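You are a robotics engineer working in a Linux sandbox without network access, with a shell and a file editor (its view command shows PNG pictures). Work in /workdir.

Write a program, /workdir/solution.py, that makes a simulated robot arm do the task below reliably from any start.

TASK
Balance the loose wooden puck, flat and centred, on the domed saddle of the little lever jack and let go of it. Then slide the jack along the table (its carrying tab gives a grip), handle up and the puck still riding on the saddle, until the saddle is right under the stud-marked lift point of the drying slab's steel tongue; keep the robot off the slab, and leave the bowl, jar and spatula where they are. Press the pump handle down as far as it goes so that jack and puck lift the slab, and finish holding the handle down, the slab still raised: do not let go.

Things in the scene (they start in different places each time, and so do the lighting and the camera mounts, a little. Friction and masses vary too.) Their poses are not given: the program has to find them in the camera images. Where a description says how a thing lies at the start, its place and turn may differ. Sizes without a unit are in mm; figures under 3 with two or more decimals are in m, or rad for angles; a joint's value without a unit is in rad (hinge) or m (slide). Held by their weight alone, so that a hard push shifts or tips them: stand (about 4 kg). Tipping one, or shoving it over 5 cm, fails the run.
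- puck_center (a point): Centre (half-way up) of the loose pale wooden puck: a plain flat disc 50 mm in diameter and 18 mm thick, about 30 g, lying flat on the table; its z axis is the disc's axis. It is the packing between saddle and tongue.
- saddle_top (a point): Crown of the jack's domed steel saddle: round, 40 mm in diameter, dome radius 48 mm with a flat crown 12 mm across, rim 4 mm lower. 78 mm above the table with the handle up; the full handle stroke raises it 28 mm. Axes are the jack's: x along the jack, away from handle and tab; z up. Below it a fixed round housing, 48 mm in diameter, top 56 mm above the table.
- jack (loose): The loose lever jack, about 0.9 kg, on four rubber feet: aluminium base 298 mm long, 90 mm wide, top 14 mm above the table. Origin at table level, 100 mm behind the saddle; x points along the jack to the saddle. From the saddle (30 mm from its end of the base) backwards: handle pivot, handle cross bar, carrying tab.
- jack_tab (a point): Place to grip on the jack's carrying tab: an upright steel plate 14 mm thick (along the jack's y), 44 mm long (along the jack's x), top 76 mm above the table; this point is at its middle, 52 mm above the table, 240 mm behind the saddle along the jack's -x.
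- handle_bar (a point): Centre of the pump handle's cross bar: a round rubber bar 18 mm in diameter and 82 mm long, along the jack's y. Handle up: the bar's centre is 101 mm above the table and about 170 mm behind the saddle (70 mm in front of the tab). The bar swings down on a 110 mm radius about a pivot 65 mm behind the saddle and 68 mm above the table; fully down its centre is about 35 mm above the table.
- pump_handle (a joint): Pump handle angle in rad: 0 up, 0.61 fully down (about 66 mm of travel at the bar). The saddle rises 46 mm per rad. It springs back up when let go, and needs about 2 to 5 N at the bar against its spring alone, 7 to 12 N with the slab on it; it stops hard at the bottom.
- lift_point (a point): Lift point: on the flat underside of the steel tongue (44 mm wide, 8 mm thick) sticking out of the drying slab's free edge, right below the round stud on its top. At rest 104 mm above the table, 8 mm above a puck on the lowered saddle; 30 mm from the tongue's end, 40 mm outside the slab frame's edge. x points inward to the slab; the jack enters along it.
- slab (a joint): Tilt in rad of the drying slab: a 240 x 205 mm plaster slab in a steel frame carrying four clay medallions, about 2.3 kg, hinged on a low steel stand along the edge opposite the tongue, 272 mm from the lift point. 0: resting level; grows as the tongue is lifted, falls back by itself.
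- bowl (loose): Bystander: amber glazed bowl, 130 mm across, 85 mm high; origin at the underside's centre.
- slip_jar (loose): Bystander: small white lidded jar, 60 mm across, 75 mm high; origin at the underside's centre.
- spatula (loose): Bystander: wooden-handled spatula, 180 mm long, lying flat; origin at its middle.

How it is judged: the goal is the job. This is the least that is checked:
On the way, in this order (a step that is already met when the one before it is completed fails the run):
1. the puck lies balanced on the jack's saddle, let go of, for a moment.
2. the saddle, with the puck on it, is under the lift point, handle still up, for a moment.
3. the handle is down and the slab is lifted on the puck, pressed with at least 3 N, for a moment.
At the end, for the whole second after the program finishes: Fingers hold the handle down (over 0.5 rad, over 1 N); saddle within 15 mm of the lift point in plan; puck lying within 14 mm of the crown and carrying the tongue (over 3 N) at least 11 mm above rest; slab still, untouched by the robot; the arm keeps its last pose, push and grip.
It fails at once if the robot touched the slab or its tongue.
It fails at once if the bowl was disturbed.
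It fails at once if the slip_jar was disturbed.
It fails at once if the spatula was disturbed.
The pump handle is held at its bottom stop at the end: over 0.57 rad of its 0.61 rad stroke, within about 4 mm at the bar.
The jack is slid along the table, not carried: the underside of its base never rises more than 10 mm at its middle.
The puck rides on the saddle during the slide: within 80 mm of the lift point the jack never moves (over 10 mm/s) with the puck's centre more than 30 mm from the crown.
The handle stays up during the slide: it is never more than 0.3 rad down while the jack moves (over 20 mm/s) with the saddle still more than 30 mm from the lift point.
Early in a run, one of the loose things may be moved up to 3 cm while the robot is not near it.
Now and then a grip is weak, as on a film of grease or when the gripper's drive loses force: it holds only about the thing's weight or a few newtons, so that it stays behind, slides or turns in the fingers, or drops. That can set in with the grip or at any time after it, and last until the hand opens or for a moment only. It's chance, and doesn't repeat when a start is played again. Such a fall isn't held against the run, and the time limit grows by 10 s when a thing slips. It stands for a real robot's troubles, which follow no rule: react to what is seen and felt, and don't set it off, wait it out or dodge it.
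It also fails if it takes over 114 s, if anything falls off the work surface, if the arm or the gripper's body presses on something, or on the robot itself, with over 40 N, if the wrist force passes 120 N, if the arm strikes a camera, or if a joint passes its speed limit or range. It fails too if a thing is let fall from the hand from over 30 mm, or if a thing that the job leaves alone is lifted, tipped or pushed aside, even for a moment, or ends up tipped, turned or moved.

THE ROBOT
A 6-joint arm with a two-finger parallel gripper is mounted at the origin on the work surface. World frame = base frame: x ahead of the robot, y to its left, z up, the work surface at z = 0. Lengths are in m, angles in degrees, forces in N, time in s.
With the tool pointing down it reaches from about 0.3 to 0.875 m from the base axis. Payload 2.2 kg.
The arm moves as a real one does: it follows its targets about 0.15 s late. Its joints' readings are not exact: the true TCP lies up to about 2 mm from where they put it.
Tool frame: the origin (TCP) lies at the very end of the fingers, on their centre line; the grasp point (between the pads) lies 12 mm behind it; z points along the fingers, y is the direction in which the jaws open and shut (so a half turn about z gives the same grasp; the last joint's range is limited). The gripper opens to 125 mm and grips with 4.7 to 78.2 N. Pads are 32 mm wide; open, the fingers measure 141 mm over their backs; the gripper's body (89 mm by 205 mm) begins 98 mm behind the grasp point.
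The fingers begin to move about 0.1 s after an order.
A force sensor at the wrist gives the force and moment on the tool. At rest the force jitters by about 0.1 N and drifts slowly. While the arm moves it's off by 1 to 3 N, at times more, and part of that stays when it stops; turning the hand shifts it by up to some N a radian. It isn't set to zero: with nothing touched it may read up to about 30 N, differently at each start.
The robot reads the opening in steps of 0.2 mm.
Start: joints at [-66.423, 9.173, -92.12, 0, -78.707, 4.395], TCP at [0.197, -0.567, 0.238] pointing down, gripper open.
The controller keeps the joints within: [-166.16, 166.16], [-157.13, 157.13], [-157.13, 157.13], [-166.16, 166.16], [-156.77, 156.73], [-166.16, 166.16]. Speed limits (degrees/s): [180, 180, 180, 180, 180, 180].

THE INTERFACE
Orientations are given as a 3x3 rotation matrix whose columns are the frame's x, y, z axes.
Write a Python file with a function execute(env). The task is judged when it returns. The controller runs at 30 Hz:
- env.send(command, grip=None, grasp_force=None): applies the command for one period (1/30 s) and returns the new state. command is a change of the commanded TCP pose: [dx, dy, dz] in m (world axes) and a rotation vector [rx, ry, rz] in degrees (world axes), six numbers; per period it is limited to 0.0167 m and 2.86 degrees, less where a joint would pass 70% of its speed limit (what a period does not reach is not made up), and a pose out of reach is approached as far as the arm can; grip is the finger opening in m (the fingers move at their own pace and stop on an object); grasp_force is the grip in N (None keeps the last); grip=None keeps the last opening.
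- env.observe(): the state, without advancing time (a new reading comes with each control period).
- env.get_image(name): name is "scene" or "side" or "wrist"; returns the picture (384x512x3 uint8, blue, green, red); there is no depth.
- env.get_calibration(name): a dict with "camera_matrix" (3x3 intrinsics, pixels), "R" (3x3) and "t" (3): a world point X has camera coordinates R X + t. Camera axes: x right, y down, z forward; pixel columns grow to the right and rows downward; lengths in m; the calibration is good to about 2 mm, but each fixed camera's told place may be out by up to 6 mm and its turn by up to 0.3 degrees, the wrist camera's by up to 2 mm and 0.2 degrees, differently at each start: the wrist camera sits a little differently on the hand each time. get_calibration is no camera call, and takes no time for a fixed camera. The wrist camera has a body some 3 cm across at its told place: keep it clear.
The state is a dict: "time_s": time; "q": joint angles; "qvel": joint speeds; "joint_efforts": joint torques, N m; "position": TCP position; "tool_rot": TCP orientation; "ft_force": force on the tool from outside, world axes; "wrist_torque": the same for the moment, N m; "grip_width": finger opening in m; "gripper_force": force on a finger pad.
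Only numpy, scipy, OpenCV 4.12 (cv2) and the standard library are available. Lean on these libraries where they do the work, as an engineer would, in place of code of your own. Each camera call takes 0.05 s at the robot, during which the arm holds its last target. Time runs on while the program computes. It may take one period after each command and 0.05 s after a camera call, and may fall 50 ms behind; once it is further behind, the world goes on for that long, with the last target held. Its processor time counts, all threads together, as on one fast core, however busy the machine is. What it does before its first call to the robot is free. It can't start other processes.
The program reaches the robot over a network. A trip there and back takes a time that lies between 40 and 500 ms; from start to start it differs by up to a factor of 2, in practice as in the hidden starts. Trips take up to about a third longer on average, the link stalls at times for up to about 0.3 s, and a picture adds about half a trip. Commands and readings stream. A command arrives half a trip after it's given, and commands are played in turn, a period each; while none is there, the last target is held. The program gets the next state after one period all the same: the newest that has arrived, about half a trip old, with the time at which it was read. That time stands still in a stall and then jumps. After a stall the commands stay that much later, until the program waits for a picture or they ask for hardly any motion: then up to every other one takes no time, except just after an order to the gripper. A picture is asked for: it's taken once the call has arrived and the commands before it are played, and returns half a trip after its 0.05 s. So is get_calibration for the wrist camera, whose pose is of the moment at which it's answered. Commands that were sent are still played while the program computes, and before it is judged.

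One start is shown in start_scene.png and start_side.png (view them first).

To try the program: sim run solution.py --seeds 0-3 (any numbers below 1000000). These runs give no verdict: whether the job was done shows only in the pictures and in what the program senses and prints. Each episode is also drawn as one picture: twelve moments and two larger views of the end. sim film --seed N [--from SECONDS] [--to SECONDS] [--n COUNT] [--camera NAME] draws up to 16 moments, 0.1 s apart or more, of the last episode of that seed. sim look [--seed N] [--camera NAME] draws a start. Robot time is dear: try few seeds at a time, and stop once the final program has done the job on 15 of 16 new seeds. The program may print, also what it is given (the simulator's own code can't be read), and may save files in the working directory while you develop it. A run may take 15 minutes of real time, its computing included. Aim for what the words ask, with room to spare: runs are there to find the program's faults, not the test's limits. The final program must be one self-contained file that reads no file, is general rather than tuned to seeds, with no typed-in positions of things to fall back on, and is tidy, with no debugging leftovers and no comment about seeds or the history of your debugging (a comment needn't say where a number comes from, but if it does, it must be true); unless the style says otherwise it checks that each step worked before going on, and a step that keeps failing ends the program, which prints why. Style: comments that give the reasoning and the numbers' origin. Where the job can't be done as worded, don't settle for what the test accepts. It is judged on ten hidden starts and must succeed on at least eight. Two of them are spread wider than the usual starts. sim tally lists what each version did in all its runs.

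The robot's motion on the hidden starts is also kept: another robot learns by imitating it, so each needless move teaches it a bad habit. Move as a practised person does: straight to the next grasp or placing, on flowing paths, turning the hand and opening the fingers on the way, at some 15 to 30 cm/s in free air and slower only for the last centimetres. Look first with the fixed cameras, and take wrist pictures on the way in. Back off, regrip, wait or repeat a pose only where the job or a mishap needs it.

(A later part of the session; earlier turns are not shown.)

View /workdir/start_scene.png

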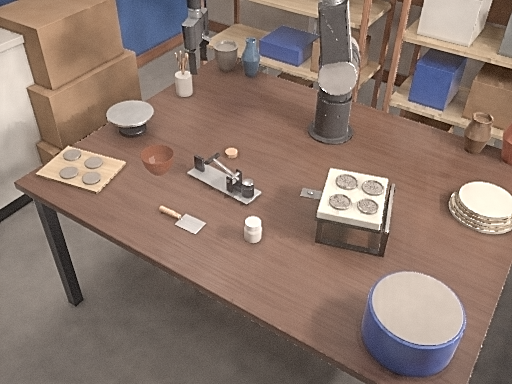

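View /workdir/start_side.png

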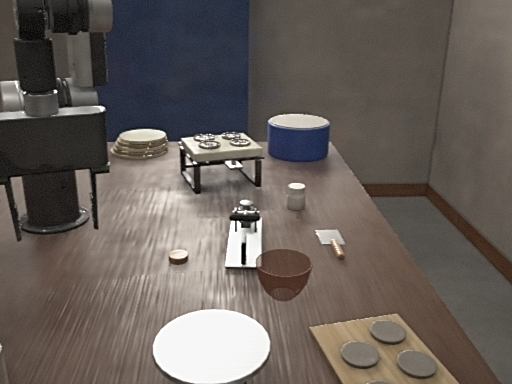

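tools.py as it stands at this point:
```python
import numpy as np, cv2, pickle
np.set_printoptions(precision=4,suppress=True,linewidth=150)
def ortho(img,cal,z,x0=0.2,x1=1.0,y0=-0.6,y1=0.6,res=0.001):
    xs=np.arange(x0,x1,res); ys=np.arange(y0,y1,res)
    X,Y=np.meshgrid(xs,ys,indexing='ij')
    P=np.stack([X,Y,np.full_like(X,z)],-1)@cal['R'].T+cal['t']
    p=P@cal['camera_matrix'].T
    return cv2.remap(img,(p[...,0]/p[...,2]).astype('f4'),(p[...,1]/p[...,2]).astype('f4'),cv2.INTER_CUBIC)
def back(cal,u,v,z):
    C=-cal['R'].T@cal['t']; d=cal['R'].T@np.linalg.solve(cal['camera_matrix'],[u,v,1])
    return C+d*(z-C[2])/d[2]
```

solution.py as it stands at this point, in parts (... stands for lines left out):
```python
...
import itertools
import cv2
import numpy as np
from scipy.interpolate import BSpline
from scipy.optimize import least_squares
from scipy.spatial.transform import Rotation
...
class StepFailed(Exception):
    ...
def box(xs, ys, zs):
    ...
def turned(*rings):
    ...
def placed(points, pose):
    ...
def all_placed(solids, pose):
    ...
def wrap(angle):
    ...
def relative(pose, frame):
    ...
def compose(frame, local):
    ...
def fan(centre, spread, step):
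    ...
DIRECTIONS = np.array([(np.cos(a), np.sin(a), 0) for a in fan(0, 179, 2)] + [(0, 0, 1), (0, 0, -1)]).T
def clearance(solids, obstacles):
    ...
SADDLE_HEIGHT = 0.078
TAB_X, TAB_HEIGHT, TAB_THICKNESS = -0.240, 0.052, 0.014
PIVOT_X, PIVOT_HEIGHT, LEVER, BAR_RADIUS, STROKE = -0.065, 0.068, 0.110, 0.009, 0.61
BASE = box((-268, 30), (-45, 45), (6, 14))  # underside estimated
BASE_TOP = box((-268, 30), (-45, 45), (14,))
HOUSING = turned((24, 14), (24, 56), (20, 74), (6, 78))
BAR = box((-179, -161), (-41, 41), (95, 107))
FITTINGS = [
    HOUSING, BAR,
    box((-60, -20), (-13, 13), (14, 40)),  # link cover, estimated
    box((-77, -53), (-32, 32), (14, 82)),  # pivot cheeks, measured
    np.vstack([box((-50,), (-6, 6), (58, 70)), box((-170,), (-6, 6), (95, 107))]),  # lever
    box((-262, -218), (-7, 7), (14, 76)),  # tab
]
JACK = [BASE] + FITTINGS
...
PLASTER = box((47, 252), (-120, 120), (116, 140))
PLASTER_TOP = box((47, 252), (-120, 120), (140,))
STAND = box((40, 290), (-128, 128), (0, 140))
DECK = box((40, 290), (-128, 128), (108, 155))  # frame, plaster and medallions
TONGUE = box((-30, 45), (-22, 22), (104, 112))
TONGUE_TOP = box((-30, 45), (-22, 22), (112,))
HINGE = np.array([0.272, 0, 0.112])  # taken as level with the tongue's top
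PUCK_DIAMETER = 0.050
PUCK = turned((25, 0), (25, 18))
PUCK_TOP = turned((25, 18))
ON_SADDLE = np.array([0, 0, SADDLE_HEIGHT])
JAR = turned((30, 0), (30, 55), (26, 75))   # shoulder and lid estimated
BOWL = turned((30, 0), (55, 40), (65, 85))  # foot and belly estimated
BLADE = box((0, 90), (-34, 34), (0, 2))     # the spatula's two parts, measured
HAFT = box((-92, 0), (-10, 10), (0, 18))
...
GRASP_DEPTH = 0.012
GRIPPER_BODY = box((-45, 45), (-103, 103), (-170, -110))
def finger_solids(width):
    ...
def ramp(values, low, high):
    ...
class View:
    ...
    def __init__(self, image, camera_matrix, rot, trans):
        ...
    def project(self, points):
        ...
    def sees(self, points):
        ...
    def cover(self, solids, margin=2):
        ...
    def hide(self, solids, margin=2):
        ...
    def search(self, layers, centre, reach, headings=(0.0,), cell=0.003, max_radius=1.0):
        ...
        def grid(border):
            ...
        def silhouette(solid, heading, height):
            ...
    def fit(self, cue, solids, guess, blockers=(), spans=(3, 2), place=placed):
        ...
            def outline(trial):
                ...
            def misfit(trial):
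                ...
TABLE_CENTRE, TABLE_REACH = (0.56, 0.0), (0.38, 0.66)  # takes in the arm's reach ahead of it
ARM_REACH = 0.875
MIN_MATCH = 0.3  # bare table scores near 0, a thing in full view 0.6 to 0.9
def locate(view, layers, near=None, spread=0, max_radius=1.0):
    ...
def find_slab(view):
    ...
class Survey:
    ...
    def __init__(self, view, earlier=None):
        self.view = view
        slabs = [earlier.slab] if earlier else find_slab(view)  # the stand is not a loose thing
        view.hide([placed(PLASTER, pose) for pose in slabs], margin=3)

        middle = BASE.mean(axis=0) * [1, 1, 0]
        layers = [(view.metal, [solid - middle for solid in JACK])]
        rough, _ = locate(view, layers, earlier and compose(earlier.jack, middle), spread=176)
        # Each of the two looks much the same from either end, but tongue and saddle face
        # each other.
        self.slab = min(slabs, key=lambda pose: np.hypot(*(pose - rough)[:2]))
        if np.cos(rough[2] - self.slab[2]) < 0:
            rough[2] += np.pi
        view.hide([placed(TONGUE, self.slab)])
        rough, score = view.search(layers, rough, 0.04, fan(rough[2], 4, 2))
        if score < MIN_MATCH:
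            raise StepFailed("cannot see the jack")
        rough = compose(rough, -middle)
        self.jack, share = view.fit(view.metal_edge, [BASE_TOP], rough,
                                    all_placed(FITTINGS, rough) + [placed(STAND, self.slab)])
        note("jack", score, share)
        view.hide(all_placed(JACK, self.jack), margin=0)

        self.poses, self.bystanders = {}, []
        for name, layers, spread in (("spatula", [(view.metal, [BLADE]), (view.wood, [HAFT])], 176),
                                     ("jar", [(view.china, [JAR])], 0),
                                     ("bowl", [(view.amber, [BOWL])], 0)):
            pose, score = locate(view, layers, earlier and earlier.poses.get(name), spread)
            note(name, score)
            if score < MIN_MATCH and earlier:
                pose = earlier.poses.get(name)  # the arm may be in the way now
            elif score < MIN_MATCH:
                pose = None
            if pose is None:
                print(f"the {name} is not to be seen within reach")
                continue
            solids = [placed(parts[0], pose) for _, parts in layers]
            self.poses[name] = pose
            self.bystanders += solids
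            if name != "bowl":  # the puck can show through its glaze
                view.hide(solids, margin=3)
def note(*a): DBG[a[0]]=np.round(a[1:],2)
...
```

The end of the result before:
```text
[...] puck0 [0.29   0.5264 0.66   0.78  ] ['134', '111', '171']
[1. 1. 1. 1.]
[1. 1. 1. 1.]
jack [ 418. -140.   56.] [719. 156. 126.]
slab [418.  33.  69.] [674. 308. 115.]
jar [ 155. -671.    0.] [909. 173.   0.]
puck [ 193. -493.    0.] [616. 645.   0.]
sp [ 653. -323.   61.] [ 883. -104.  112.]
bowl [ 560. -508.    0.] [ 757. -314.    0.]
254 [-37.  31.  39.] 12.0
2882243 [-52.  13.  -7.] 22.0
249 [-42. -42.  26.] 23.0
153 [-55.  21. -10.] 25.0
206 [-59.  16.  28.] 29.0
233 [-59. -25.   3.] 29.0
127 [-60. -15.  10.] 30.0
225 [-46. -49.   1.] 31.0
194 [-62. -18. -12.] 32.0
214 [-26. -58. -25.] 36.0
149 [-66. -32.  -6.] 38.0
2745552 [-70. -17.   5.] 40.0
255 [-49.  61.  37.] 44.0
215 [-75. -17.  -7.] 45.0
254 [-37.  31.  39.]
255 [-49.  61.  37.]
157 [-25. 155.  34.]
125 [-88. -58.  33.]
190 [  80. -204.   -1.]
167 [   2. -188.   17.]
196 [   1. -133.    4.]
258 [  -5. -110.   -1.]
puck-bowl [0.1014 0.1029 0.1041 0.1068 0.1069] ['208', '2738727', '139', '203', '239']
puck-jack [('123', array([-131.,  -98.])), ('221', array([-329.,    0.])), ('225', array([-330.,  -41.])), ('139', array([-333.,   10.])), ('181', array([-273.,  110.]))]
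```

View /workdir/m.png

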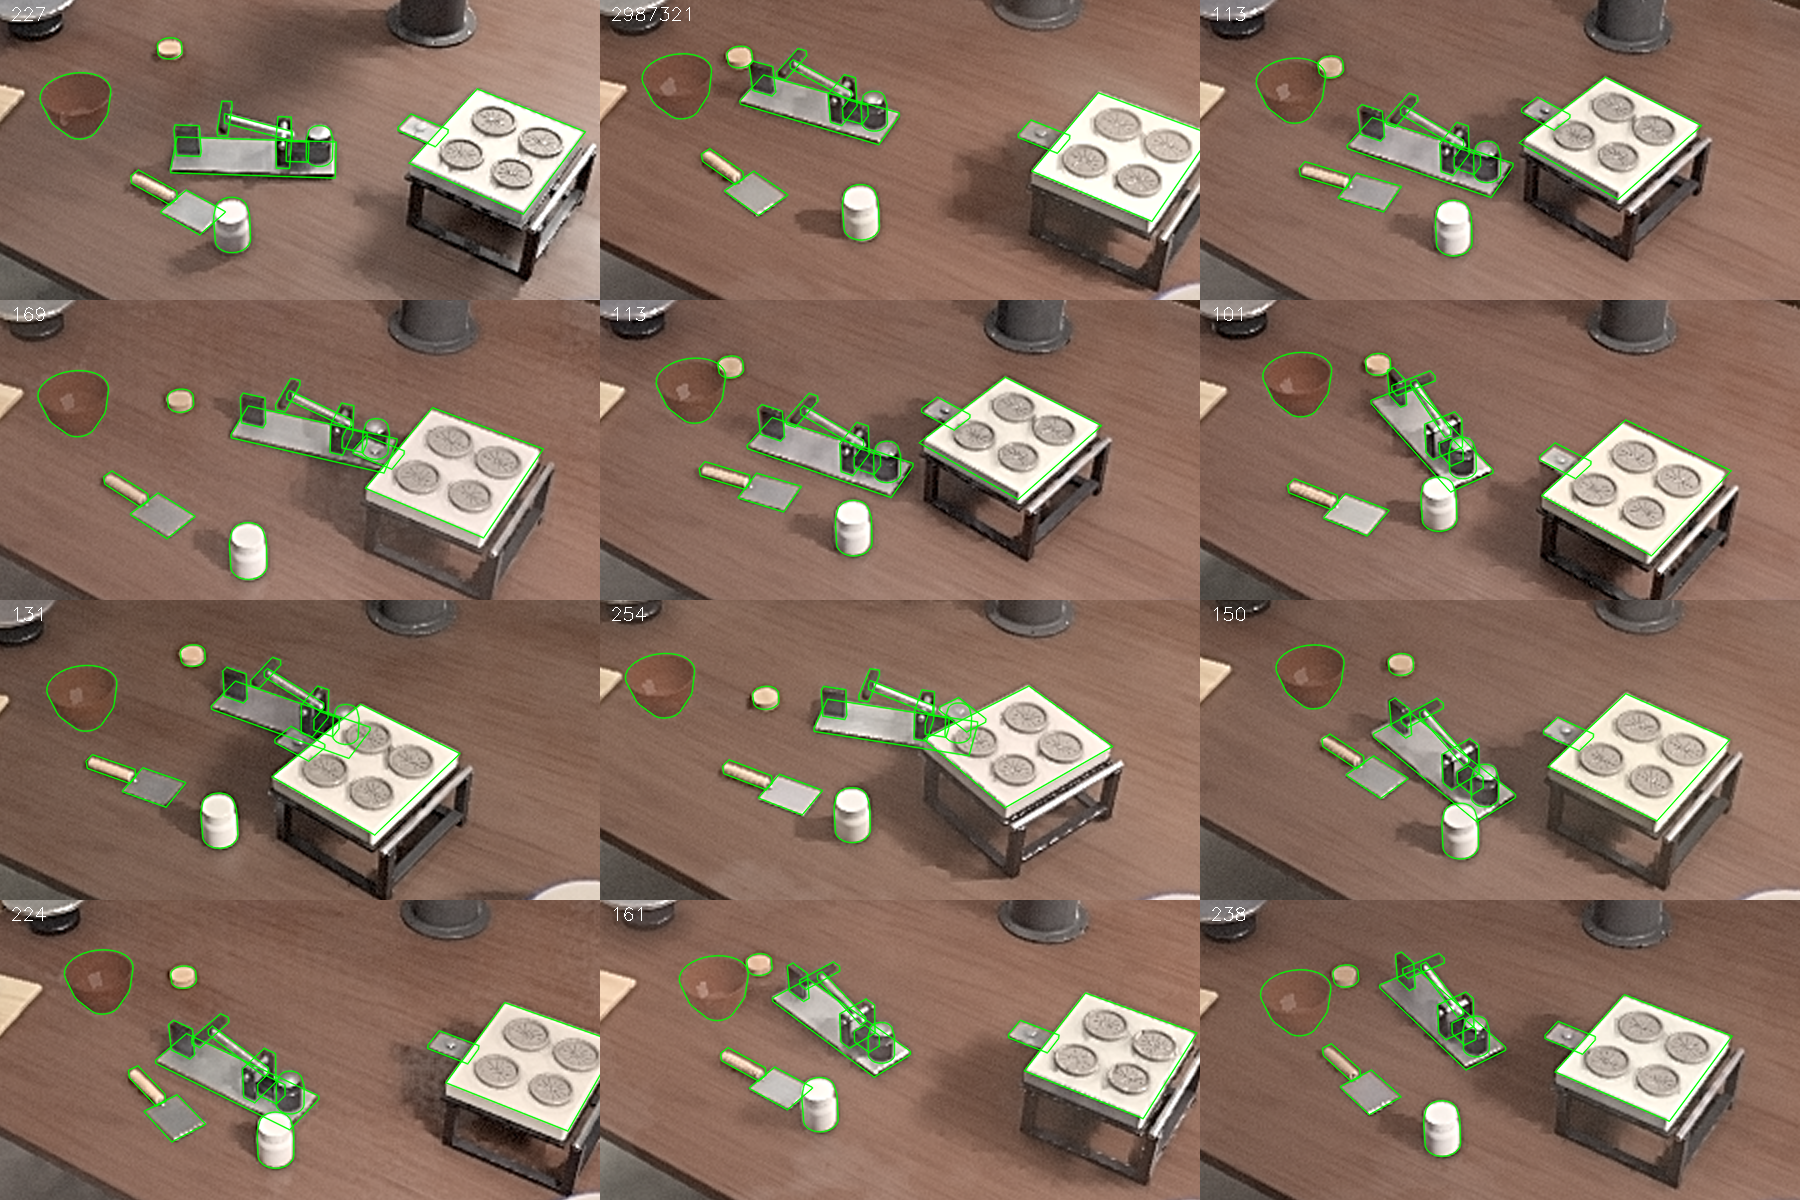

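```bash
cd /workdir; python3 - <<'E'
s=open('solution.py').read()
s=s[:s.index("def note(*a)")]
s+='''

def see_puck(view, near, reach, level):
    """Centre of the puck lying at height `level` in a wrist picture, or None."""
    raised = np.array([0, 0, level])
    rough, score = view.search([(view.wood, [PUCK_TOP + raised])], near, reach, cell=0.002)
    pose, share = view.fit(view.wood_edge, [PUCK_TOP + raised], rough, spans=(5, 3, 2))
    note("puck", score, share, *(1000*(pose-rough)[:2]))
    return pose[:2] if score > MIN_MATCH and share > 0.3 else None


def see_jack(view, near, reach, blockers):
    """Pose of the jack in a wrist picture, from the outline of its bright base."""
    rough, score = view.search([(view.metal, JACK)], near, reach, fan(near[2], 9, 1.5))
    pose, share = view.fit(view.metal_edge, [BASE_TOP], rough, all_placed(FITTINGS, rough) + blockers,
                           spans=(6, 3, 2))
    note("wjack", score, share, *(1000*(pose-rough)[:2]))
    if score < 0.2 or share < 0.4:
        raise StepFailed("lost sight of the jack")
    return pose


def see_tongue(view, near):
    """Pose of the slab, refined from its tongue if the wrist picture shows that."""
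    if not view.sees(placed(box((-36, 10), (-28, 28), (112,)), near)):
        return None
    pose, share = view.fit(view.metal_edge, [TONGUE_TOP], near, [placed(DECK, near)], spans=(9, 4, 2))
    note("tongue", share, *(relative(pose,near)*[1000,1000,57.3]))
    # The tongue is too short to better the heading that the whole slab gave.
    return np.array([*pose[:2], near[2]]) if share > 0.5 else None


# ---------------------------------------------------------------------------------------
# The arm. A hand pose is (x, y, z, heading, lean): the fingertips' place, the direction in
# which the wrist camera sits, and how far the fingers lean that way, in m and rad.
# ---------------------------------------------------------------------------------------

PERIOD = 1 / 30
START_POSE = np.array([0.197, -0.567, 0.238, np.radians(-66.423 - 4.395), 0])  # joint 1 - joint 6
FREE_SPEED = 0.36  # peak of a minimum-jerk move, whose mean is 0.53 of it
TURN_SPEED = np.radians(78)  # the controller allows 86 degrees/s


def tool_rotation(hand):
    return Rotation.from_euler("ZXY", [hand[3], np.pi, hand[4]])


def hand_at(frame, ahead, height, turn=0.0, lean=0.0):
    """Hand pose on the x axis of a pose, its heading in the turn that the last joint has."""
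    x, y, heading = compose(frame, (ahead, 0, turn))
    bearing = np.arctan2(y, x)
    return np.array([x, y, height, bearing + wrap(heading - bearing), lean])


def raised_to(hand, height):
    return np.array([*hand[:2], height, *hand[3:]])


def hand_solids(hand, width):
    """The fingers and the gripper's body, in the world."""
    rotation = tool_rotation(hand)
    return [rotation.apply(solid) + hand[:3] for solid in finger_solids(width) + [GRIPPER_BODY]]


def spline(points, count=120):
    """Smooth path from the first point to the last that rounds the corners at the others."""
    degree = min(2, len(points) - 1)
    knots = np.r_[[0] * degree, np.linspace(0, 1, len(points) - degree + 1), [1] * degree]
    return BSpline(knots, np.array(points), degree)(np.linspace(0, 1, count))


class Arm:
    """Streams smooth moves to the robot and keeps track of the pose it was told."""

    def __init__(self, env):
        self.env = env
        self.pose = START_POSE.copy()
        # The wrist camera's mount is read once; asking at each picture would cost a trip.
        calibration = env.get_calibration("wrist")
        self.state = env.observe()
        self.camera_matrix = calibration["camera_matrix"]
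        self.mount_rot = calibration["R"] @ self.state["tool_rot"]
        self.mount_trans = calibration["R"] @ self.state["position"] + calibration["t"]

    @property
    def width(self):
        return self.state["grip_width"]

    def step(self, pose, grip=None, force=None):
        turn = (tool_rotation(pose) * tool_rotation(self.pose).inv()).as_rotvec(degrees=True)
        self.state = self.env.send(np.r_[pose[:3] - self.pose[:3], turn], grip=grip, grasp_force=force)
        self.pose = pose

    def hold(self, seconds, grip=None, force=None):
        for _ in range(round(seconds / PERIOD)):
            self.step(self.pose, grip, force)

    def follow(self, path, speed=FREE_SPEED, accel=1.0, grip=None, alarm=None):
        """Run along a path with minimum jerk. If alarm() fires, brake and return False."""
        legs = np.diff(path, axis=0)
        # A turn counts as the distance that takes as long, so it keeps to its own limit.
        lengths = np.maximum(np.linalg.norm(legs[:, :3], axis=1),
                             np.linalg.norm(legs[:, 3:], axis=1) * speed / TURN_SPEED)
        marks = np.r_[0, np.cumsum(lengths + 1e-9)]
        # Minimum jerk peaks at 1.875 L/T in speed and at 5.77 L/T^2 in acceleration.
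        duration = max(1.875 * marks[-1] / speed, np.sqrt(5.77 * marks[-1] / accel))
        phase, rate, braking = 0.0, PERIOD / duration, 0.0
        while phase < 1 and rate > 0:
            phase = min(1.0, phase + rate)
            done = marks[-1] * phase**3 * (10 - 15 * phase + 6 * phase**2)
            self.step(np.array([np.interp(done, marks, column) for column in path.T]), grip)
            if not braking and alarm and alarm():
                braking = rate / 5
            rate -= braking
        return not braking

    def move(self, *points, **options):
        return self.follow(spline([self.pose, *points]), **options)

    def close(self, force, thickness):
        """Grip, and tell whether the fingers stopped on something of that thickness."""
        for _ in range(round(2.0 / PERIOD)):
            self.step(self.pose, 0.0, force)
            if self.width < thickness - 0.004:
                return False
            if self.width < thickness + 0.002 and self.state["gripper_force"] > 2:
                return True
        return False

    def release(self, opening, thickness):
        """Open the fingers, and wait until they are seen to be off the thing."""
        for _ in range(round(2.0 / PERIOD)):
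            self.step(self.pose, opening)
            if self.width > thickness + 0.002:
                return
        raise StepFailed("the fingers do not open")

    def fixed_view(self, name):
        calibration = self.env.get_calibration(name)
        view = View(self.env.get_image(name), calibration["camera_matrix"], calibration["R"], calibration["t"])
        self.state = self.env.observe()
        return view

    def wrist_view(self, settle=0.2):
        """Wrist picture with the gripper masked. The arm, 0.15 s late, first comes to rest."""
        self.hold(settle)
        image = self.env.get_image("wrist")
        self.state = state = self.env.observe()
        if np.linalg.norm(state["position"] - self.pose[:3]) > 0.01:
            raise StepFailed("the arm did not reach its pose")
        rot = self.mount_rot @ state["tool_rot"].T
        view = View(image, self.camera_matrix, rot, self.mount_trans - rot @ state["position"])
        view.hide([solid @ state["tool_rot"].T + state["position"]
                   for solid in finger_solids(self.width) + [GRIPPER_BODY]], margin=4)
        return view


# ---------------------------------------------------------------------------------------
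# The job
# ---------------------------------------------------------------------------------------

TRIES = 4
PUCK_GRIP_HEIGHT = 0.004  # fingertips above the puck's underside: twice the arm's error
PUCK_OPENING = 0.074
PUCK_RELEASE_OPENING = 0.062
PUCK_FORCE = 12.0  # 40 times its weight, yet it gives way if the saddle is met early
TAB_OPENING = 0.036
TAB_FORCE = 75.0  # the 32 mm pads have to swing the whole jack round
CARRY_HEIGHT = 0.14  # the handle, the tallest thing on the way, tops out at 110 mm
BALANCE_LIMIT = 0.006  # radius of the saddle's flat crown
AIM_LIMIT = 0.007  # about half of the 15 mm allowed between saddle and lift point
PRESS_LEAN = STROKE / 2  # square to the lever at its bottom stop


def plan_slide(jack, slab, bystanders):
    """Poses of the jack on the shortest smooth path that keeps clear of everything and
    ends by running in along the tongue. The path is bent by one free control point."""
    start = relative(jack, slab)
    distance = np.hypot(*start[:2])
    lead_in = np.array([-np.clip(0.5 * distance, 0, 0.07), 0, 0])
    obstacles = bystanders + [placed(STAND, slab)]

    def cost(local):
        tail = np.array([compose(pose, (TAB_X, 0, 0)) for pose in local])
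        length = sum(np.linalg.norm(np.diff(end[:, :2], axis=0), axis=1).sum() for end in (local, tail)) / 2
        bases = [placed(BASE, compose(slab, pose)) for pose in local]
        gaps = np.array([[clearance([base], [thing]) for thing in obstacles] for base in bases])
        # 30 mm of room is enough, and no path can have more than its two ends do.
        wanted = np.minimum(0.03, np.minimum(gaps[0], gaps[-1]))
        return length + 20 * np.maximum(wanted - gaps.min(axis=0) - 0.002, 0).sum(), length

    halfway = (start + lead_in) / 2
    best_cost, best_points = np.inf, None
    for back, left, turn in itertools.product((0, 0.06, 0.12, 0.2), (0, -0.5, 0.5), (0, -0.5, 0.5)):
        points = [start, halfway + [-back, left * start[1], turn * start[2]], lead_in, np.zeros(3)]
        total, length = cost(spline(points, 14))
        if total < best_cost:
            best_cost, best_points = total, points
        if best_cost < length + 1e-9:  # nothing in the way, and the later detours are longer
            break
    return [compose(slab, pose) for pose in spline(best_points)]


def bar_contact(jack, angle):
    """Hand pose whose fingertips rest on the handle bar at this handle angle."""
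    lever = STROKE / 2 - angle  # the stroke is symmetric about the horizontal
    centre = np.array([PIVOT_X - LEVER * np.cos(lever), PIVOT_HEIGHT + LEVER * np.sin(lever)])
    along = np.array([np.sin(PRESS_LEAN), -np.cos(PRESS_LEAN)])
    across = np.array([np.cos(PRESS_LEAN), np.sin(PRESS_LEAN)])
    # The bar turns as it sinks; rolling with it keeps the rubber from dragging the jack.
    return hand_at(jack, *(centre - BAR_RADIUS * along + BAR_RADIUS * lever * across), lean=PRESS_LEAN)


class Job:
    """The steps of the task, and what is known so far of where things are."""

    def __init__(self, env):
        self.arm = Arm(env)
        self.survey = Survey(self.arm.fixed_view("scene"))
        self.jack, self.slab, self.bystanders = self.survey.jack, self.survey.slab, self.survey.bystanders
        self.drift = np.zeros(3)  # what takes scene camera places to wrist camera places

    def slab_solids(self):
        return all_placed([TONGUE, DECK], self.slab)

    def find_puck(self):
        """Rough place of the puck. The bowl or the jack can hide it from the scene camera."""
        view = self.survey.view
        pose, score = locate(view, [(view.wood, [PUCK])], max_radius=ARM_REACH)
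        if score < 0.55:
            view = self.arm.fixed_view("side")
            view.hide(self.survey.lookalikes, margin=6)
            pose, score = max((pose, score), locate(view, [(view.wood, [PUCK])], max_radius=ARM_REACH),
                              key=lambda result: result[1])
        if score < MIN_MATCH:
            raise StepFailed("cannot see the puck")
        return pose[:2] + self.drift[:2]

    def roomiest(self, hand, width, obstacles, enough, spread):
        """`hand`, turned no further than it takes to have enough room around it."""
        def merit(turn):
            room = clearance(hand_solids(hand + [0, 0, 0, turn, 0], width), obstacles)
            return min(room, enough) - 0.002 * abs(turn)

        # The last joint stops at 166 degrees, counted from about the hand's bearing.
        from_bearing = hand[3] - np.arctan2(hand[1], hand[0])
        turns = [turn for turn in fan(0, spread, 10) if turn == 0 or abs(from_bearing + turn) < np.radians(155)]
        return hand + [0, 0, 0, max(turns, key=merit), 0]

    def pick_puck(self):
        """Fetch the puck from the table. Returns whether the fingers closed on it."""
        arm = self.arm
        rough = self.find_puck()
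        obstacles = self.bystanders + all_placed(JACK, self.jack) + all_placed([STAND, TONGUE], self.slab)
        # A round puck can be taken at any heading, so the hand turns half-way to the jack's.
        heading = (arm.pose[3] + hand_at(self.jack, 0, 0)[3]) / 2
        grasp = self.roomiest(hand_at((*rough, heading), 0, PUCK_GRIP_HEIGHT), PUCK_OPENING, obstacles, 0.035, 90)
        arm.move(raised_to((arm.pose + 3 * grasp) / 4, max(arm.pose[2] - 0.06, CARRY_HEIGHT)),
                 raised_to(grasp, 0.115), grip=PUCK_OPENING)

        view = arm.wrist_view()
        centre = see_puck(view, rough, 0.06, 0)
        if centre is None:
            print("the puck is not where it seemed to be")
            return False
        grasp = self.roomiest(np.r_[centre, grasp[2:]], PUCK_OPENING, obstacles, 0.02, 60)
        arm.move(raised_to(grasp, 0.09), grasp, speed=0.22)
        if not arm.close(PUCK_FORCE, PUCK_DIAMETER):
            print("the fingers missed the puck")
            return False
        return True

    def place_puck(self):
        """Carry the puck to the saddle and let go. Returns whether it stayed in the hand."""
        arm = self.arm
        height = SADDLE_HEIGHT + PUCK_GRIP_HEIGHT + 0.0005

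        def dropped():
            return arm.width < PUCK_DIAMETER - 0.006

        # The saddle may start right beside the tongue, so the hand takes a heading that
        # keeps the fingers off it. It stops 85 mm short, with its camera over the saddle.
        target = self.roomiest(hand_at(self.jack, 0, height), PUCK_RELEASE_OPENING, self.slab_solids(), 0.02, 60)
        lookout = hand_at(target[[0, 1, 3]], -0.085, CARRY_HEIGHT)
        over = arm.pose + 0.15 * (lookout - arm.pose)
        if not arm.move(raised_to(arm.pose, 0.1), raised_to(over, CARRY_HEIGHT + 0.02), lookout, alarm=dropped):
            print("the puck slipped out of the fingers")
            return False

        # The jack may have been moved, so it is looked for afresh. Seen by both cameras at
        # once, it also gives the scene camera's error, which is much the same at the slab.
        scene = arm.fixed_view("scene")
        view = arm.wrist_view(settle=0)
        self.survey = Survey(scene, self.survey)
        tip = arm.state["position"]
        level = tip[2] - PUCK_GRIP_HEIGHT
        held = None if dropped() else see_puck(view, tip, 0.02, level)
        if held is None:
            print("the puck is not in the fingers")
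            return False
        view.hide([placed(PUCK + [0, 0, level], (*held, 0))], margin=4)
        self.jack = see_jack(view, self.survey.jack, 0.03, all_placed([TONGUE, DECK], self.survey.slab))
        self.drift = (self.jack - self.survey.jack) * [1, 1, 0]
        self.slab = self.survey.slab + self.drift
        self.bystanders = [solid + self.drift for solid in self.survey.bystanders]
        note("drift", *(self.drift*1000), np.degrees(self.jack-self.survey.jack)[2], *(1000*relative((*held,0),(*tip[:2],arm.pose[3]))[:2]))
        self.refine_slab(view)

        # It is the puck, not the hand, that has to end up over the crown.
        target = self.roomiest(np.r_[self.jack[:2], target[2:]], PUCK_RELEASE_OPENING, self.slab_solids(), 0.008, 40)
        target[:2] -= placed([*(held - tip[:2]), 0], (0, 0, target[3] - arm.pose[3]))[:2]
        # If the tongue overhangs the puck's place, the puck comes down behind it and goes
        # in level, in the 8 mm gap between saddle and tongue.
        for back in np.arange(0, 0.03, 0.002):
            entry = hand_at(target[[0, 1, 3]], -back, height + 0.003)
            column = placed(turned((25, 80), (25, 200)), entry[[0, 1, 3]])
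            if clearance([column], self.slab_solids()) > 0.005:
                break
        note("back",back,np.degrees(wrap(target[3]-self.jack[2])),clearance(hand_solids(target,PUCK_RELEASE_OPENING),self.slab_solids())*1000)
        points = [raised_to(entry, CARRY_HEIGHT - 0.005), raised_to(entry, 0.105)]
        points += [entry, raised_to(target, entry[2])] if back else []
        if not arm.move(*points, target, speed=0.16, alarm=dropped):
            print("the puck slipped out of the fingers")
            return False
        arm.hold(0.1)
        arm.release(PUCK_RELEASE_OPENING, PUCK_DIAMETER)
        return True

    def refine_slab(self, view):
        pose = see_tongue(view, self.slab)
        if pose is not None:
            self.slab = pose

    def puck_is_balanced(self):
        """Lift off the puck and look at it and the jack on the way back to the tab."""
        arm = self.arm
        arm.move(raised_to(arm.pose, 0.115), raised_to(arm.pose, 0.15), hand_at(self.jack, -0.11, 0.155))
        view = arm.wrist_view()
        self.jack = see_jack(view, self.jack, 0.012, self.slab_solids() + [placed(PUCK + ON_SADDLE, self.jack)])
        view.hide(self.slab_solids()[:1])
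        centre = see_puck(view, self.jack, 0.02, SADDLE_HEIGHT)
        note("balance",*(1000*relative((*centre,0),self.jack)[:2]))
        return centre is not None and np.hypot(*(centre - self.jack[:2])) < BALANCE_LIMIT

    def slide_jack(self):
        """Take the tab and slide the saddle under the lift point."""
        arm = self.arm
        height = TAB_HEIGHT - GRASP_DEPTH
        path = np.array([hand_at(pose, TAB_X, height) for pose in plan_slide(self.jack, self.slab, self.bystanders)])
        arm.move(raised_to(path[0], arm.pose[2]), raised_to(path[0], 0.09), path[0], speed=0.3, grip=TAB_OPENING)
        if not arm.close(TAB_FORCE, TAB_THICKNESS):
            print("the fingers missed the tab")
        else:
            def slipped():
                return abs(arm.width - TAB_THICKNESS) > 0.003

            if not arm.follow(path, speed=0.16, accel=0.3, alarm=slipped):
                print("the tab slipped in the fingers")
            arm.hold(0.15)
        arm.release(TAB_OPENING, TAB_THICKNESS)

    def jack_is_in_place(self):
        """Rise over the handle and look under the tongue from there."""
        arm = self.arm
        self.jack = compose(arm.pose[[0, 1, 3]], (-TAB_X, 0, 0))
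        arm.move(raised_to(arm.pose, 0.1), raised_to(arm.pose, 0.15), hand_at(self.jack, -0.16, 0.16, lean=PRESS_LEAN))
        view = arm.wrist_view()
        self.jack = see_jack(view, self.jack, 0.06, self.slab_solids() + [placed(PUCK + ON_SADDLE, self.jack)])
        note("slide_err",*(relative(self.jack,self.slab)*[1000,1000,57.3]))
        self.refine_slab(view)
        note("final_err",*(relative(self.jack,self.slab)*[1000,1000,57.3]))
        return np.hypot(*(self.jack - self.slab)[:2]) < AIM_LIMIT

    def press_handle(self):
        arm = self.arm
        arm.hold(0.1)
        rest = arm.state["ft_force"]
        stroke = [bar_contact(self.jack, angle) for angle in np.linspace(-0.1, STROKE - 0.04, 8)]
        arm.move(*stroke, speed=0.16)
        along = arm.state["tool_rot"][:, 2]
        for i in range(150):
            if (rest - arm.state["ft_force"]) @ along > 25:
                break
            arm.step(arm.pose + np.r_[along * 0.0001, 0, 0])
        note("depth",(arm.pose-bar_contact(self.jack,STROKE))[:3]@along*1000)
        arm.hold(2)
        arm.fixed_view("scene"); arm.fixed_view("side"); arm.wrist_view()

    def run(self):
        self.pick_puck() and self.place_puck() and self.puck_is_balanced()
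        self.slide_jack()
        self.jack_is_in_place()
        self.press_handle()


def execute(env):
    try:
        Job(env).run()
    except StepFailed as failure:
        print(f"stopped: {failure}")
def note(*a): DBG[a[0]]=np.round(a[1:],2)
DBG={}
'''
s=s.replace('''        self.poses, self.bystanders = {}, []''','''        self.poses, self.bystanders, self.lookalikes = {}, [], []''')
s=s.replace('''                view.hide(solids, margin=3)
''','''                self.lookalikes += solids
                view.hide(solids, margin=3)
''')
open('solution.py','w').write(s)
E
cat > wrap.py <<'E'

import pickle as _p, time as _t
_exec=execute
def note(*a): print('  #',a[0],np.round(a[1:],2))
class Rec:
    def __init__(s,env): s.env=env; s.log=[]; s.pics=[]; s.cal={}
    def send(s,c,grip=None,grasp_force=None):
        st=s.env.send(c,grip=grip,grasp_force=grasp_force); s.log.append((np.array(c),grip,grasp_force,st)); return st
    def observe(s): return s.env.observe()
    def get_calibration(s,n):
        c=s.env.get_calibration(n); s.cal[n]=(c,s.env.observe()); return c
    def get_image(s,n):
        im=s.env.get_image(n); s.pics.append((n,im,s.env.observe(),len(s.log))); print('  pic',n,s.env.observe()['time_s']); return im
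def execute(env):
    r=Rec(env)
    try: _exec(r)
    finally:
        tag=int(abs(r.cal['scene'][0]['t'][0])*1e7); print('tag',tag)
        _p.dump((r.log,r.pics,r.cal),open(f'runs/{tag}.pkl','wb'))
E
mkdir -p runs; cat > dev.sh <<'E'
cat solution.py wrap.py $2 > dev.py; sim run dev.py --seeds $1
E
bash dev.sh 0
```

```text
seed 0: ran (24.67 s, 0.19 s of it while the program computed)
  peaks (forces smoothed over 0.04 s; joint_speed as a share of its limit): {'wrist_N': 29.5, 'joint_speed': 0.29}
  printed:
      pic scene 0.5583
      # slab [0.82 2.13 0.93]
      # jack [0.8 1. ]
      # spatula [0.64]
      # jar [0.92]
      # bowl [0.65]
      pic wrist 3.325
      # puck [ 0.69  0.83 -0.02 -0.66]
      pic scene 7.825
      pic wrist 8.2333
      # jack [0.78 1.  ]
      # spatula [0.63]
      # jar [0.92]
      # bowl [0.6]
      # puck [ 0.12  0.62  2.09 -3.87]
    the puck is not in the fingers
    the fingers missed the tab
      pic wrist 13.5333
      # wjack [ 0.47  1.   -0.41 -2.83]
      # slide_err [-112.92  -78.5    10.2 ]
      # final_err [-112.92  -78.5    10.2 ]
      # depth [9.8]
      pic scene 22.175
      pic side 22.6167
      pic wrist 23.25
    tag 2891532
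seed 0 drawn, picture: /workdir/pics/film_27_0.png
1 run
```

```bash
cd /workdir; cat > show.py <<'E'
from tools import *
import sys
log,pics,cal=pickle.load(open(f'runs/{sys.argv[1]}.pkl','rb'))
im=[p[1] for p in pics]
while len(im)%3: im.append(im[0]*0)
cv2.imwrite('m.png',np.vstack([np.hstack(im[i:i+3]) for i in range(0,len(im),3)]))
if len(sys.argv)>2:
    cmd=np.array([0.197,-0.567,0.238])+np.cumsum([l[0][:3] for l in log],0)
    for i,(c,g,f,s) in enumerate(log):
        if float(sys.argv[2])<s['time_s']<float(sys.argv[3]) and i%int(sys.argv[4])==0: print(f"{s['time_s']:.2f}",(cmd[i]*1000).round(1),(s['position']*1000).round(1),g,round(s['grip_width']*1000,1),round(s['gripper_force'],1),s['ft_force'].round(1),s['wrist_torque'].round(2))
E
python3 show.py 2891532 3 6.5 2;  python3 show.py 2891532 16 24 5
```

View /workdir/m.png

```text
3.38 [ 427.2 -443.   114.7] [ 427.  -443.   115.7] None 74.1 0.0 [ -4.3   2.9 -13. ] [0.02 0.17 0.04]
3.45 [ 428.3 -442.9  113. ] [ 427.1 -442.8  115.6] None 74.1 0.0 [ -4.3   3.  -12.9] [0.05 0.16 0.05]
3.52 [ 430.7 -442.7  108.9] [ 427.1 -442.8  115.6] None 74.1 0.0 [ -4.1   3.  -13. ] [0.03 0.18 0.05]
3.58 [ 433.8 -442.5  101.7] [ 427.2 -442.7  115.6] None 74.1 0.0 [ -4.3   2.8 -12.8] [0.03 0.17 0.05]
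3.66 [ 437.  -442.3   91.5] [ 427.2 -442.7  115.5] None 74.1 0.0 [ -4.4   2.9 -12.9] [0.04 0.18 0.04]
3.72 [ 439.8 -442.    78.9] [ 427.3 -442.7  115.4] None 74.1 0.0 [ -4.6   3.  -12.7] [0.04 0.18 0.05]
3.77 [ 441.9 -441.9   64.8] [ 427.6 -442.8  115. ] None 74.1 0.0 [ -4.5   2.8 -12.1] [0.02 0.19 0.06]
3.85 [ 443.3 -441.8   50.2] [ 429.  -442.5  112.3] None 74.1 0.0 [ -4.2   2.8 -11.8] [0.02 0.21 0.04]
3.92 [ 444.2 -441.7   36.5] [ 431.  -442.2  107.7] None 74.1 0.0 [ -4.3   3.  -12.6] [0.03 0.21 0.05]
3.99 [ 444.7 -441.7   24.5] [ 434.3 -442.    99.3] None 74.1 0.0 [ -4.6   4.  -11.3] [0.05 0.2  0.05]
4.06 [ 444.9 -441.7   15. ] [ 437.8 -442.2   89.5] None 74.1 0.0 [ -4.1   2.6 -11. ] [0.06 0.16 0.05]
4.12 [ 445.  -441.7    8.6] [ 441.3 -442.8   77.8] None 74.1 0.0 [ -3.7   1.2 -12.3] [0.   0.11 0.03]
4.19 [ 445.  -441.7    5.2] [ 443.1 -442.4   63.9] None 74.1 0.0 [ -3.    1.5 -12.2] [0.03 0.13 0.04]
4.26 [ 445.  -441.7    4.1] [ 443.9 -441.8   49.4] None 74.1 0.0 [ -3.9   2.  -12. ] [0.03 0.15 0.04]
4.31 [ 445.  -441.7    4. ] [ 444.3 -441.4   39. ] None 74.1 0.0 [ -4.    3.1 -13.7] [0.04 0.15 0.04]
4.38 [ 445.  -441.7    4. ] [ 444.5 -441.    25.5] 0.0 74.1 0.0 [ -5.5   3.9 -13.9] [0.03 0.14 0.06]
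4.44 [ 445.  -441.7    4. ] [ 444.3 -440.7   17.1] 0.0 74.1 0.0 [ -4.2   2.9 -13.9] [0.03 0.16 0.04]
4.53 [ 445.  -441.7    4. ] [ 444.4 -440.7    9.4] 0.0 74.1 0.0 [ -4.    3.7 -14.1] [0.03 0.16 0.05]
4.58 [ 445.  -441.7    4. ] [ 444.6 -440.9    7. ] 0.0 74.1 0.0 [ -4.3   3.2 -13.9] [0.03 0.16 0.05]
4.66 [ 445.  -441.7    4. ] [ 445.3 -441.5    5.7] 0.0 74.1 0.0 [ -4.2   2.7 -13. ] [0.03 0.17 0.04]
4.71 [ 445.  -441.7    4. ] [ 445.7 -441.9    5.8] 0.0 72.1 0.0 [ -4.4   2.7 -12.6] [0.04 0.16 0.05]
4.78 [ 445.  -441.7    4. ] [ 446.  -442.1    5.8] 0.0 56.9 0.0 [ -4.3   2.8 -12.8] [0.02 0.16 0.04]
4.85 [ 445.  -441.7    4. ] [ 445.9 -442.1    5.7] None 49.6 12.0 [ -4.2   2.9 -12.1] [0.06 0.15 0.05]
4.92 [ 445.  -441.7    4.3] [ 446.  -442.1    5.8] None 49.6 12.0 [ -4.1   3.3 -11.1] [0.08 0.14 0.03]
4.99 [ 445.  -441.7    5.2] [ 445.9 -442.     5.7] None 49.6 12.0 [-4.1  3.2 -9.7] [0.12 0.15 0.03]
5.04 [ 445.  -441.7    7.2] [ 445.9 -442.     5.7] None 49.6 12.0 [-4.4  3.2 -8.9] [0.16 0.15 0.05]
5.12 [ 445.  -441.6   10.6] [ 445.9 -442.     5.7] None 49.6 12.0 [-4.6  3.6 -7.5] [0.21 0.15 0.04]
5.19 [ 445.  -441.6   15.6] [ 446.  -442.     5.7] None 49.6 12.0 [-4.3  3.7 -6.4] [0.23 0.15 0.04]
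5.24 [ 445.1 -441.4   22.3] [ 445.9 -442.     5.7] None 49.6 12.0 [-4.4  3.7 -6.4] [0.24 0.15 0.03]
5.32 [ 445.2 -441.1   30.8] [ 445.9 -442.     5.7] None 49.6 12.0 [-4.4  3.6 -6.4] [0.22 0.15 0.03]
5.39 [ 445.5 -440.5   41.3] [ 445.9 -442.     5.8] None 49.6 12.0 [ -3.3   2.3 -12.2] [-0.08  0.01  0.06]
5.45 [ 446.  -439.5   53.6] [ 444.3 -440.7    6.1] None 49.6 12.0 [ -4.8   3.  -14. ] [0.05 0.18 0.04]
5.51 [ 446.8 -437.8   67.8] [ 443.4 -439.9    8.5] None 49.6 12.0 [ -4.9   2.6 -13.8] [0.05 0.19 0.05]
5.58 [ 448.1 -435.1   83.5] [ 443.3 -439.8   14.2] None 49.6 12.0 [ -4.6   2.9 -13. ] [0.   0.14 0.04]
5.64 [ 450.2 -430.7  100.6] [ 443.  -439.4   20. ] None 49.6 12.0 [ -5.4   3.  -14.2] [0.04 0.19 0.04]
5.72 [ 453.6 -423.6  118.1] [ 444.  -439.5   31.5] None 49.6 12.0 [ -3.6   1.9 -12.7] [0.04 0.16 0.03]
5.78 [ 459.3 -411.4  133.5] [ 445.  -439.7   40.8] None 49.6 12.0 [ -3.6   1.  -12.8] [-0.02  0.13  0.03]
5.86 [ 468.1 -392.8  140.4] [ 445.6 -438.6   54.3] None 49.6 12.0 [ -4.5   1.9 -13.9] [0.02 0.18 0.04]
5.91 [ 477.7 -372.6  143.9] [ 446.3 -437.4   64.6] None 49.6 12.0 [ -3.8   1.7 -13.3] [-0.01  0.19  0.04]
5.99 [ 487.7 -351.5  146. ] [ 448.  -434.2   83.9] None 49.6 12.0 [ -3.2   3.  -12.9] [-0.04  0.2   0.03]
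6.05 [ 497.9 -330.   147.2] [ 450.  -430.5   98.5] None 49.6 12.0 [ -4.7   1.7 -13. ] [-0.09  0.22  0.03]
6.12 [ 508.2 -308.4  147.8] [ 454.4 -422.8  117.6] None 49.6 12.0 [ -6.    1.4 -11.9] [-0.16  0.29  0.04]
6.18 [ 518.4 -286.8  148. ] [ 460.4 -413.2  130.4] None 49.6 12.0 [-6.5 -0.2 -9.8] [-0.21  0.29  0.04]
6.24 [ 528.5 -265.5  147.8] [ 468.7 -399.8  139.8] None 49.6 12.0 [ -6.   -0.4 -10.5] [-0.16  0.17  0.04]
6.33 [ 538.3 -244.8  147.4] [ 480.5 -375.9  146.8] None 49.6 12.0 [-6.5 -1.  -9.8] [-0.07  0.17  0.03]
6.38 [ 547.8 -224.8  146.9] [ 488.5 -357.3  148.8] None 49.6 12.0 [ -5.2  -0.4 -12.9] [-0.05  0.19  0.03]
6.44 [ 556.8 -205.8  146.2] [ 497.  -338.5  150.1] None 49.6 12.0 [ -5.9  -0.1 -14.1] [-0.06  0.16  0.04]
16.07 [ 618.6 -187.1   44. ] [ 618.8 -187.2   45.7] None 36.1 1.9 [ -2.1  -3.7 -10.2] [-0.03  0.23  0.13]
16.23 [ 618.6 -187.    43.5] [ 618.7 -187.1   45.2] None 36.1 1.9 [ -2.2  -3.5 -10.2] [-0.04  0.23  0.15]
16.38 [ 618.6 -186.8   43.1] [ 618.8 -187.    44.8] None 36.1 2.0 [-2.5 -3.7 -9.9] [-0.05  0.22  0.14]
16.57 [ 618.6 -186.7   42.6] [ 618.7 -186.9   44.2] None 36.1 2.0 [-2.2 -3.5 -9.9] [-0.06  0.22  0.14]
16.73 [ 618.6 -186.5   42.1] [ 618.7 -186.8   43.8] None 36.1 2.0 [ -2.2  -3.4 -10.1] [-0.07  0.21  0.13]
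16.88 [ 618.6 -186.4   41.6] [ 618.7 -186.7   43.3] None 36.1 2.0 [-2.  -3.6 -9.9] [-0.07  0.19  0.13]
17.07 [ 618.6 -186.2   41.1] [ 618.7 -186.6   42.8] None 36.1 2.4 [-2.2 -4.1 -9.3] [-0.04  0.21  0.13]
17.22 [ 618.6 -186.1   40.7] [ 618.7 -186.6   42.7] None 36.1 3.0 [-2.4 -4.1 -8.1] [0.02 0.27 0.14]
17.40 [ 618.6 -185.9   40.2] [ 618.8 -186.5   42.6] None 36.1 3.6 [-2.9 -4.3 -6.6] [0.09 0.36 0.17]
17.56 [ 618.6 -185.8   39.7] [ 618.8 -186.5   42.4] None 36.1 4.2 [-3.1 -4.5 -5.7] [0.14 0.45 0.21]
17.71 [ 618.6 -185.6   39.2] [ 618.8 -186.4   42.3] None 36.1 4.8 [-3.5 -4.8 -4.5] [0.22 0.51 0.22]
17.90 [ 618.6 -185.5   38.8] [ 618.9 -186.4   42.1] None 36.1 5.5 [-3.7 -4.6 -2.9] [0.29 0.62 0.24]
18.07 [ 618.6 -185.3   38.3] [ 618.8 -186.3   42. ] None 36.1 6.2 [-3.9 -4.7 -1.5] [0.35 0.7  0.27]
18.23 [ 618.6 -185.2   37.8] [ 618.9 -186.3   41.8] None 36.1 6.8 [-4.2 -5.3 -0.4] [0.42 0.79 0.29]
18.38 [ 618.6 -185.    37.3] [ 618.9 -186.3   41.7] None 36.1 7.4 [-4.5 -5.1  0.9] [0.47 0.84 0.3 ]
18.57 [ 618.6 -184.9   36.9] [ 618.9 -186.3   41.5] None 36.1 8.1 [-4.8 -5.4  2.4] [0.54 0.95 0.34]
18.72 [ 618.6 -184.7   36.4] [ 618.9 -186.3   41.4] None 36.1 8.7 [-5.  -5.6  3.5] [0.62 1.03 0.36]
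18.90 [ 618.6 -184.6   35.9] [ 618.9 -186.2   41.3] None 36.1 9.4 [-5.3 -5.8  4.8] [0.68 1.14 0.39]
19.04 [ 618.6 -184.4   35.4] [ 618.9 -186.2   41.2] None 36.1 10.0 [-5.7 -6.1  5.9] [0.74 1.2  0.41]
19.23 [ 618.6 -184.3   34.9] [ 618.9 -186.2   41. ] None 36.1 10.7 [-5.9 -6.3  7.7] [0.79 1.31 0.46]
19.38 [ 618.6 -184.1   34.5] [ 619.  -186.1   40.9] None 36.1 11.3 [-6.4 -6.4  8.5] [0.86 1.39 0.49]
19.55 [ 618.6 -184.    34. ] [ 619.  -186.1   40.7] None 36.1 12.0 [-6.6 -6.7  9.8] [0.93 1.48 0.5 ]
19.73 [ 618.6 -183.8   33.5] [ 619.  -186.1   40.6] None 36.1 12.7 [-6.9 -6.7 11.7] [1.   1.58 0.52]
19.89 [ 618.6 -183.8   33.5] [ 619.  -186.    40.5] None 36.1 13.3 [-7.2 -6.9 12.9] [1.07 1.66 0.56]
20.06 [ 618.6 -183.8   33.5] [ 619.  -186.    40.3] None 36.1 14.0 [-7.3 -7.2 14.2] [1.13 1.75 0.58]
20.23 [ 618.6 -183.8   33.5] [ 619.  -186.    40.3] None 36.1 14.2 [-7.7 -7.  14.5] [1.14 1.78 0.58]
20.39 [ 618.6 -183.8   33.5] [ 619.  -186.    40.3] None 36.1 14.2 [-7.6 -7.1 14.7] [1.16 1.8  0.58]
20.57 [ 618.6 -183.8   33.5] [ 619.  -186.    40.3] None 36.1 14.2 [-7.6 -7.1 14.5] [1.16 1.8  0.57]
20.73 [ 618.6 -183.8   33.5] [ 619.  -186.    40.3] None 36.1 14.2 [-7.6 -6.9 14.6] [1.15 1.79 0.59]
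20.89 [ 618.6 -183.8   33.5] [ 619.  -186.    40.3] None 36.1 14.2 [-7.6 -7.2 14.6] [1.16 1.79 0.58]
21.06 [ 618.6 -183.8   33.5] [ 619.  -186.    40.3] None 36.1 14.2 [-7.6 -7.1 14.7] [1.16 1.79 0.57]
21.23 [ 618.6 -183.8   33.5] [ 619.1 -186.    40.3] None 36.1 14.2 [-7.4 -7.2 14.5] [1.16 1.79 0.58]
21.39 [ 618.6 -183.8   33.5] [ 619.  -186.    40.3] None 36.1 14.2 [-7.6 -7.1 14.7] [1.16 1.8  0.58]
21.56 [ 618.6 -183.8   33.5] [ 619.  -186.    40.3] None 36.1 14.2 [-7.6 -7.  14.7] [1.16 1.78 0.57]
21.72 [ 618.6 -183.8   33.5] [ 619.  -186.    40.3] None 36.1 14.2 [-7.4 -7.  14.6] [1.16 1.79 0.59]
22.78 [ 618.6 -183.8   33.5] [ 619.  -186.    40.3] None 36.1 14.2 [-7.5 -7.1 14.5] [1.18 1.79 0.57]
```

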